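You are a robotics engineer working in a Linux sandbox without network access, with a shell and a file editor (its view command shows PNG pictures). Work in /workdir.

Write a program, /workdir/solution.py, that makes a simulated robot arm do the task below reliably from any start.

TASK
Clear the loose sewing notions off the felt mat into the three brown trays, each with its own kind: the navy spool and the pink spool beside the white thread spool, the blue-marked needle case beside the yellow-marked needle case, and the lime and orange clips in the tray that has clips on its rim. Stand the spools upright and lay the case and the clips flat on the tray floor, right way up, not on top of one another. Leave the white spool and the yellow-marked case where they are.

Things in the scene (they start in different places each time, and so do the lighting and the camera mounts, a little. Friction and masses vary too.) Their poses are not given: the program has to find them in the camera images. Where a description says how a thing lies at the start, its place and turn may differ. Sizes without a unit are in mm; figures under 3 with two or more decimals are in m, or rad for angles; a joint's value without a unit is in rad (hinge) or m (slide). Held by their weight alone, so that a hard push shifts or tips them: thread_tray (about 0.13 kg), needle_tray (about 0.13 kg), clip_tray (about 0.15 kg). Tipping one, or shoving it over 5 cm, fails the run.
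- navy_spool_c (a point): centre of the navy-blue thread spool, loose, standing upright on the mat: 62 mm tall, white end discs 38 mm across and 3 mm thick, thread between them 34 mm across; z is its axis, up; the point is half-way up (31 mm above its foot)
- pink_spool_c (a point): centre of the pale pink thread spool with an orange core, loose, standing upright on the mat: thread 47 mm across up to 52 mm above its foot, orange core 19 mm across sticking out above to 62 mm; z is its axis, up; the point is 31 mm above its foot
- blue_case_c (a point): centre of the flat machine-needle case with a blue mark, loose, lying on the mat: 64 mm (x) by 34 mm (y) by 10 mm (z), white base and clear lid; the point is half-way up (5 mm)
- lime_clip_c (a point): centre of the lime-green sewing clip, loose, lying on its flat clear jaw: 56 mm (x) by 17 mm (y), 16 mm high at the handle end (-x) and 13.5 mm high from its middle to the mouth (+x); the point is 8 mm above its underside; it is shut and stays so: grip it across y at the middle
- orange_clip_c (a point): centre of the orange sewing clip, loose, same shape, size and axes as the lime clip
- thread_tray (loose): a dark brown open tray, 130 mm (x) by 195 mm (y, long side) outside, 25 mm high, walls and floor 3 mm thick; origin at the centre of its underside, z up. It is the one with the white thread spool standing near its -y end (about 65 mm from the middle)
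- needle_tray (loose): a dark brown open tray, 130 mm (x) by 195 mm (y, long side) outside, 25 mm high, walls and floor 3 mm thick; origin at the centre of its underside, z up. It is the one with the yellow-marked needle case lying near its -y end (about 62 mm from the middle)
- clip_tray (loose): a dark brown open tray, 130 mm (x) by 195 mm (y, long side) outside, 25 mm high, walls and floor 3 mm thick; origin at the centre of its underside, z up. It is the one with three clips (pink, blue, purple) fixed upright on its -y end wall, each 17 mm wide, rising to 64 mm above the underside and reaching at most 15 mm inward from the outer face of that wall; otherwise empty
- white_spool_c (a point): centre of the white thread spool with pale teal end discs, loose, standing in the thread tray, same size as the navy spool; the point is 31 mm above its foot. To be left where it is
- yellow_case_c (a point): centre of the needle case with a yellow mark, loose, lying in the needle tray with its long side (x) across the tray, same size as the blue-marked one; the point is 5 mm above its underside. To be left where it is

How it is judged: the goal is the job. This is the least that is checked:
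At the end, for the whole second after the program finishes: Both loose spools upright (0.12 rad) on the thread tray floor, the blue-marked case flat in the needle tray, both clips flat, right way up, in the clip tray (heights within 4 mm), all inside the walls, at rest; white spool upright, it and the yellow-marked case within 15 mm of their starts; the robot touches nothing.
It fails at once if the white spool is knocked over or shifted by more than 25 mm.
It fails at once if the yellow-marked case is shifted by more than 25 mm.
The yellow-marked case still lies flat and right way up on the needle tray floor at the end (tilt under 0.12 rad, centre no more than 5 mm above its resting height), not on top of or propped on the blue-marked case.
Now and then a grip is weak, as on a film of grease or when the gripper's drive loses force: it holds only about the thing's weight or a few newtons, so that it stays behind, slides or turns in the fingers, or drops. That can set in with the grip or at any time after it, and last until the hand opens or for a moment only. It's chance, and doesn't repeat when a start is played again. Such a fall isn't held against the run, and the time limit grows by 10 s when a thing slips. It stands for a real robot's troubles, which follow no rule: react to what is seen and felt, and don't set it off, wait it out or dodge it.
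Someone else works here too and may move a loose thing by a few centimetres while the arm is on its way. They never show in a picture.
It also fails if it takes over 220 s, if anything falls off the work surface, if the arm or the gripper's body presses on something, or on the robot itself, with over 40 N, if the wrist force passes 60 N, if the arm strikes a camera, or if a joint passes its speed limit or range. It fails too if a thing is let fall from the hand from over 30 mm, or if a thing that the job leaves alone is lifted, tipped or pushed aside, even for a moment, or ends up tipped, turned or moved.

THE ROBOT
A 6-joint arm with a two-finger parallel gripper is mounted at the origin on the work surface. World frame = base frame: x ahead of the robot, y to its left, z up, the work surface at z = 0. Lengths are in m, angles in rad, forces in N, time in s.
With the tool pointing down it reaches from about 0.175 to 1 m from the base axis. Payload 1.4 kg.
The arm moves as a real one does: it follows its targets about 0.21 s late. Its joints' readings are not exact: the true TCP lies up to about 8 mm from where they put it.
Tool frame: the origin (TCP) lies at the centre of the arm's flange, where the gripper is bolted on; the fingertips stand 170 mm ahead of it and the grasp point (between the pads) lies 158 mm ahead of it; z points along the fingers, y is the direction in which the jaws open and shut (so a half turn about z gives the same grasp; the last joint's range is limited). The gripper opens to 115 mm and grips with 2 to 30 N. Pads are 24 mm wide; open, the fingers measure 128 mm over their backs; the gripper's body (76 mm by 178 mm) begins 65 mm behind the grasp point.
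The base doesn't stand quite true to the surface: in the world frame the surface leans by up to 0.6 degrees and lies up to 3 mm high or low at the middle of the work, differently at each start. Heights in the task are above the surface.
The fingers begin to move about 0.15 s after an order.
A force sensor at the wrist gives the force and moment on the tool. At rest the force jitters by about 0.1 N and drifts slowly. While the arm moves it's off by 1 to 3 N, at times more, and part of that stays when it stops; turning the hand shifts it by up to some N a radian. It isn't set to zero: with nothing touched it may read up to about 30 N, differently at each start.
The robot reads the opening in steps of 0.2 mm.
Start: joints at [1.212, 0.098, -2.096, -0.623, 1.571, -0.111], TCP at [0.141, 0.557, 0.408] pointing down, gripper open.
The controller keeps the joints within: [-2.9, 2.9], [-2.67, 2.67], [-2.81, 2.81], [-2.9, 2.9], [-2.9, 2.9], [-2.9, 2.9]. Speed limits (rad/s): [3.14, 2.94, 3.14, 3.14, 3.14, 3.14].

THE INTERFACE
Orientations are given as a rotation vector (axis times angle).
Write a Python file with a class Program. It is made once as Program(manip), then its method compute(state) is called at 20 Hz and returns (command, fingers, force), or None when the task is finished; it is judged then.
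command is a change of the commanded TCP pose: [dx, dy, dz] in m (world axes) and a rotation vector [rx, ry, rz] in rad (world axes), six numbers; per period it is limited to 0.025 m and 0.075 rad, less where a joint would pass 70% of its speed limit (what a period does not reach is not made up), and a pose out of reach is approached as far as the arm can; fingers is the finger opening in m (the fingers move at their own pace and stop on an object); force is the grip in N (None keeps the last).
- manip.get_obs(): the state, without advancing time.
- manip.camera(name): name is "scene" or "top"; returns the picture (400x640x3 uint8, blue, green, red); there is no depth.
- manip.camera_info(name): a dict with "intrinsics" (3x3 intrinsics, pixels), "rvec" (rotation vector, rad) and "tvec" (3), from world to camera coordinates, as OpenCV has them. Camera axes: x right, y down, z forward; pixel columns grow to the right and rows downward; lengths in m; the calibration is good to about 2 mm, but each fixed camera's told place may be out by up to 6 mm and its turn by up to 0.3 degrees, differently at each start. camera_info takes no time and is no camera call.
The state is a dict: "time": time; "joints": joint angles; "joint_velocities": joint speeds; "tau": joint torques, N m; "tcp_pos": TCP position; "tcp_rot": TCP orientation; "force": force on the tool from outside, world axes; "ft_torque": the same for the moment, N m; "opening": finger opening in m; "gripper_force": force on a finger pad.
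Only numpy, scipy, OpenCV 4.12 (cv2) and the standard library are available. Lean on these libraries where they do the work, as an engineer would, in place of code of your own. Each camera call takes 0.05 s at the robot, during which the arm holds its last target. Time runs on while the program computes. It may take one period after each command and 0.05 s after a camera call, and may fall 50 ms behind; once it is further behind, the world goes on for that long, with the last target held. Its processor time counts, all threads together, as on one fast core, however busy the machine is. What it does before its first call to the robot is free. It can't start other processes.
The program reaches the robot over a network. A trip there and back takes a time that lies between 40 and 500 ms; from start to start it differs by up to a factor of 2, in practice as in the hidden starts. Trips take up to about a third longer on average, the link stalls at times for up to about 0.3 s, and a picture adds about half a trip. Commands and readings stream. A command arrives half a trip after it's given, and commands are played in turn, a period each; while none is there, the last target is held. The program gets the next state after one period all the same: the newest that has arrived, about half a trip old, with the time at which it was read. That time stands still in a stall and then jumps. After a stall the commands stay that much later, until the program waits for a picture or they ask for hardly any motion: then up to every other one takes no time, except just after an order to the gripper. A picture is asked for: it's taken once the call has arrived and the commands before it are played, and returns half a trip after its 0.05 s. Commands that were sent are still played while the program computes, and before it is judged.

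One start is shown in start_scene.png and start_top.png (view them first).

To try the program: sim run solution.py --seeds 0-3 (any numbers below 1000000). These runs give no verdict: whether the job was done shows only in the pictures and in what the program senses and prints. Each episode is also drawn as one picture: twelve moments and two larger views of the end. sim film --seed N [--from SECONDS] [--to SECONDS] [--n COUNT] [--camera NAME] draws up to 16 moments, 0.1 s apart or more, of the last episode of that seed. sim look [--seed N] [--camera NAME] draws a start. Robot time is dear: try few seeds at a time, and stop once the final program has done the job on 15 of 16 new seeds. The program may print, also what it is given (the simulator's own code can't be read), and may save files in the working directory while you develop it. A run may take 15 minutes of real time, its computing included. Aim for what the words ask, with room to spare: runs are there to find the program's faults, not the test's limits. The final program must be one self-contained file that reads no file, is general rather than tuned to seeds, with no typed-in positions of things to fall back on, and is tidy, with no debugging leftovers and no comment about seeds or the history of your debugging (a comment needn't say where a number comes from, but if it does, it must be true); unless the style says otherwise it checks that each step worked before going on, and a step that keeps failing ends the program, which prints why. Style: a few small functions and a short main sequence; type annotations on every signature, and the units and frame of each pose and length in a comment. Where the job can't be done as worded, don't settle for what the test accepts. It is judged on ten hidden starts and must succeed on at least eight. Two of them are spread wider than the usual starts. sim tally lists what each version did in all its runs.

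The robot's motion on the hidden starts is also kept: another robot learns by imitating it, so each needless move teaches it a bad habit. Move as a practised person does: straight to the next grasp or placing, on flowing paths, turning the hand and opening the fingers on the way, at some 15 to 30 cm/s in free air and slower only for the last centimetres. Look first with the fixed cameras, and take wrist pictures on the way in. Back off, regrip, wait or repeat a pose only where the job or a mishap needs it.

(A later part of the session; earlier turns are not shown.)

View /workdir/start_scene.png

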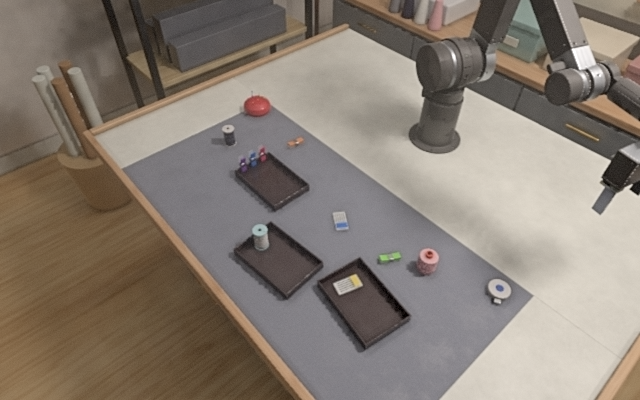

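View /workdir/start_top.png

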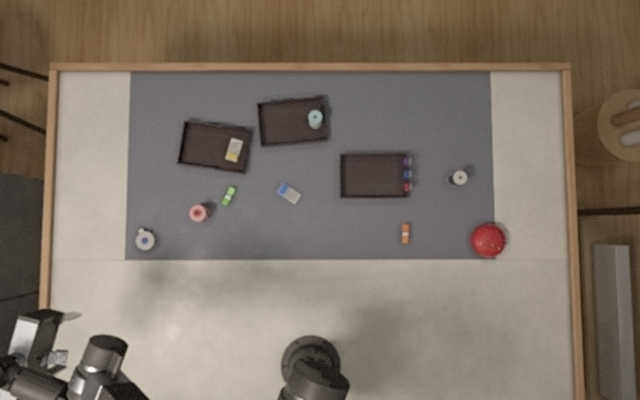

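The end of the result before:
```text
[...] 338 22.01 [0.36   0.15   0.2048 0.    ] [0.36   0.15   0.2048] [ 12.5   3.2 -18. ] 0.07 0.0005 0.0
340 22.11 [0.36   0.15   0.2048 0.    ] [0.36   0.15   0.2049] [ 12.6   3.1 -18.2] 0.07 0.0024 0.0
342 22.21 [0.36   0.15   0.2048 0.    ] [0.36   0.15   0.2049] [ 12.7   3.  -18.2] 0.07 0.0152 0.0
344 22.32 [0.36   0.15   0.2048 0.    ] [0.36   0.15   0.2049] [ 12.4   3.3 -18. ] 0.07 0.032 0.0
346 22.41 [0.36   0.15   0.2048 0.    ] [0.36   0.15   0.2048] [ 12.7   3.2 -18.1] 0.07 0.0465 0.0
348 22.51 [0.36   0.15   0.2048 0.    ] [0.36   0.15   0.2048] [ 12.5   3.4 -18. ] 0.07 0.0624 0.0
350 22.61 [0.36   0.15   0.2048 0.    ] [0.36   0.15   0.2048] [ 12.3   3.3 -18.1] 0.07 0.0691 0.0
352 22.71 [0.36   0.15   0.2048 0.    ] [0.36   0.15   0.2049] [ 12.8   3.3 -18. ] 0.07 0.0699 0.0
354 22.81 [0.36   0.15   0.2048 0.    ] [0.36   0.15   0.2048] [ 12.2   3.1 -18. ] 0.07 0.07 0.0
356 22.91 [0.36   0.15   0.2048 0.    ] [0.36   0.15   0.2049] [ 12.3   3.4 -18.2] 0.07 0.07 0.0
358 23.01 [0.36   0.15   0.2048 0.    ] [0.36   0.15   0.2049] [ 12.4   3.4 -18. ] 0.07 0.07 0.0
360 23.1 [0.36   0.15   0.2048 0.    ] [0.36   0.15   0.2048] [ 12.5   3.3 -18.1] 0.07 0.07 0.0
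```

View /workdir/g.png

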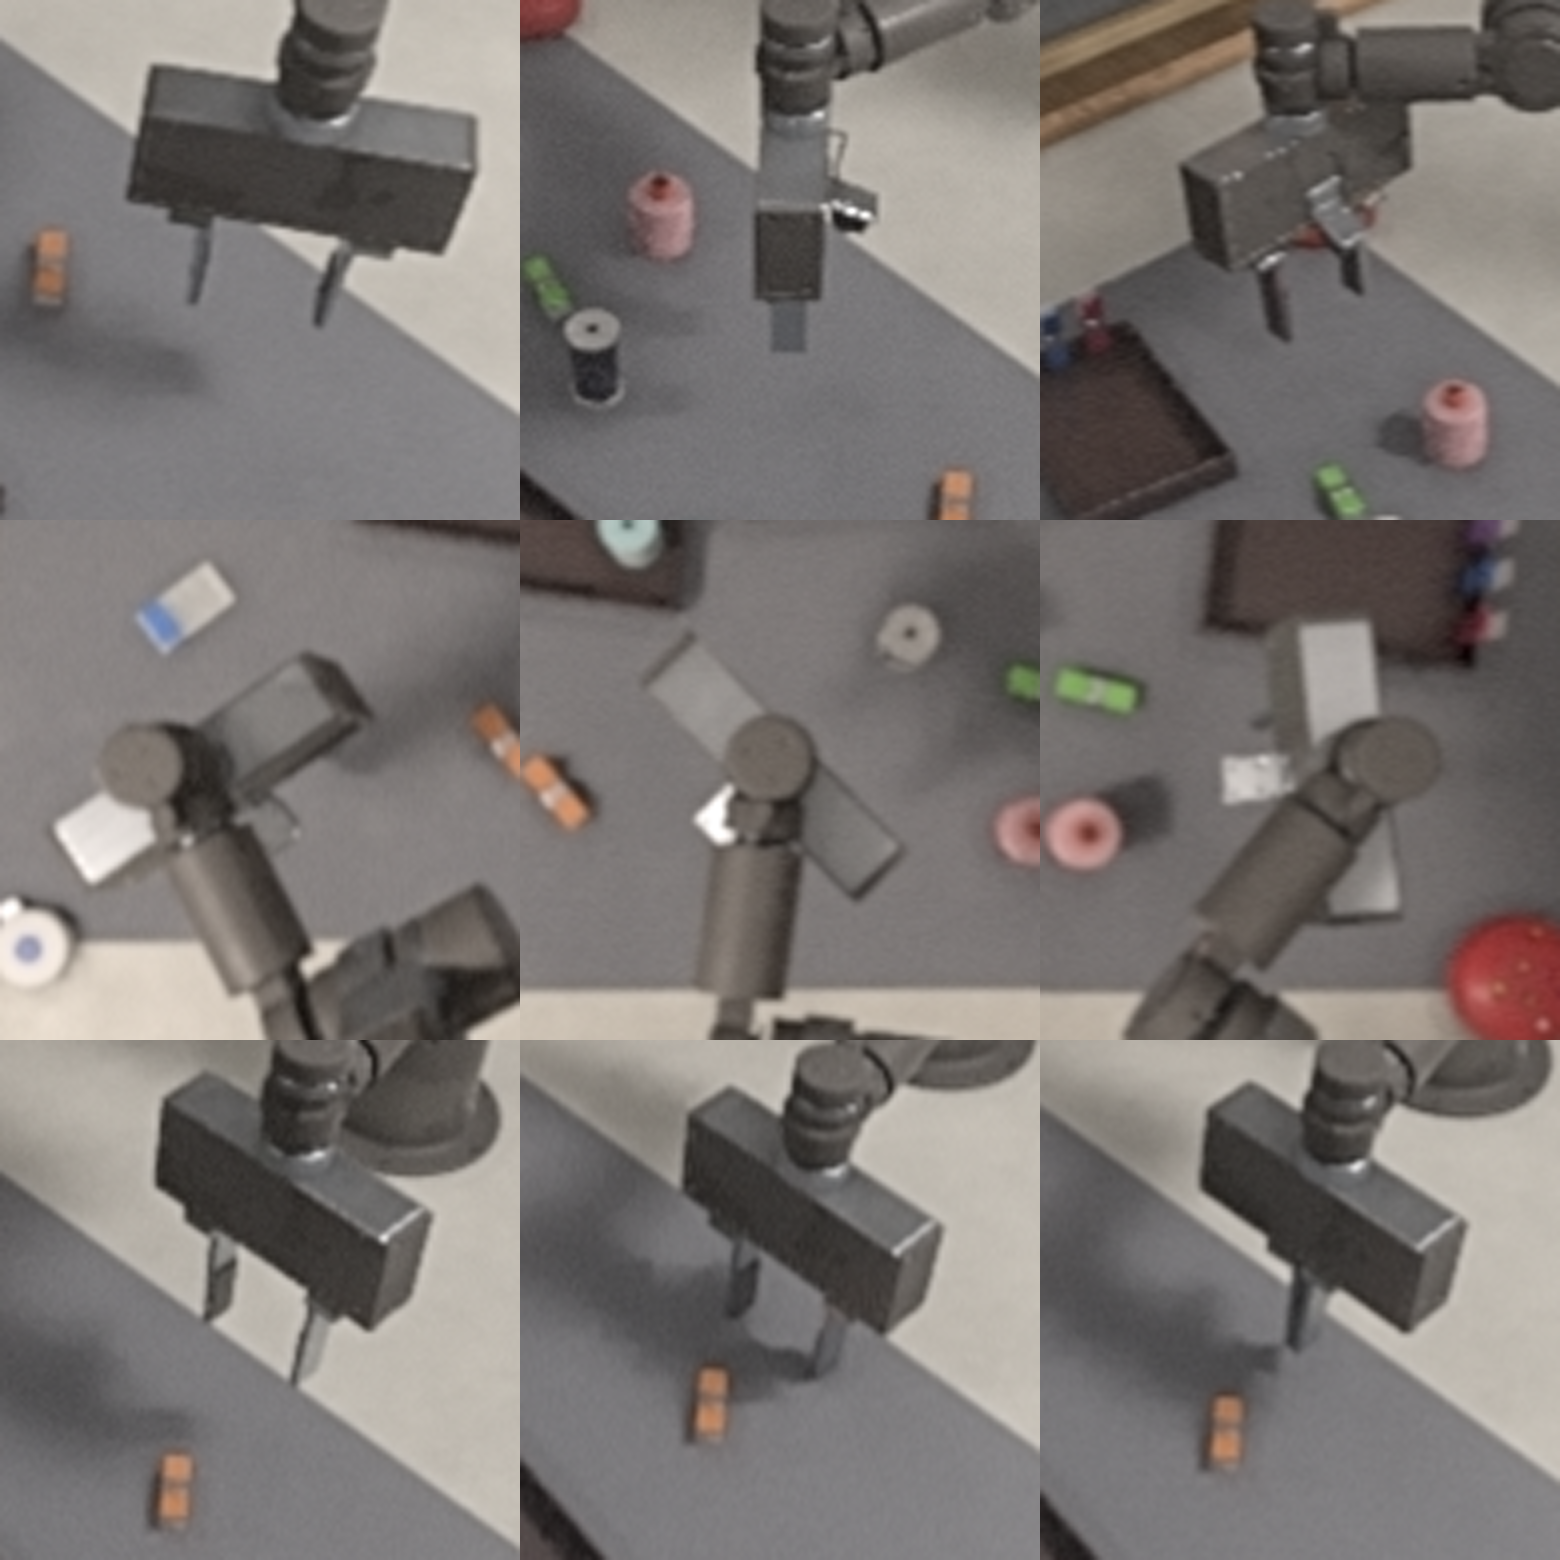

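```bash
cd /workdir; cat > v3.py <<'E'
import pickle,cv2,numpy as np
d=pickle.load(open('data/p000.pkl','rb'))
T=np.mean(d['top'],0).astype('f4');S=np.mean(d['scene'],0).astype('f4')
tp=[(897,393),(1020,590),(222,418),(1033,447),(542,552),(616,288),(948,170),(1425,330)]
sp=[(535,420),(602,280),(1068,892),(485,348),(895,570),(635,640),(305,532),(200,195)]
c=lambda I,p:cv2.resize(cv2.getRectSubPix(I,(40,40),p),None,fx=10,fy=10,interpolation=cv2.INTER_NEAREST)
a=[c(T,(120+x//4,80+y//4)) for x,y in tp];b=[c(S,(150+x//4,80+y//4)) for x,y in sp]
cv2.imwrite('o.png',np.vstack([np.hstack(a[:4]),np.hstack(b[:4]),np.hstack(a[4:]),np.hstack(b[4:])])*1.2)
E
python3 v3.py
```

View /workdir/o.png

```text
[ WARN:0@0.180] global loadsave.cpp:1063 imwrite_ Unsupported depth image for selected encoder is fallbacked to CV_8U.
```

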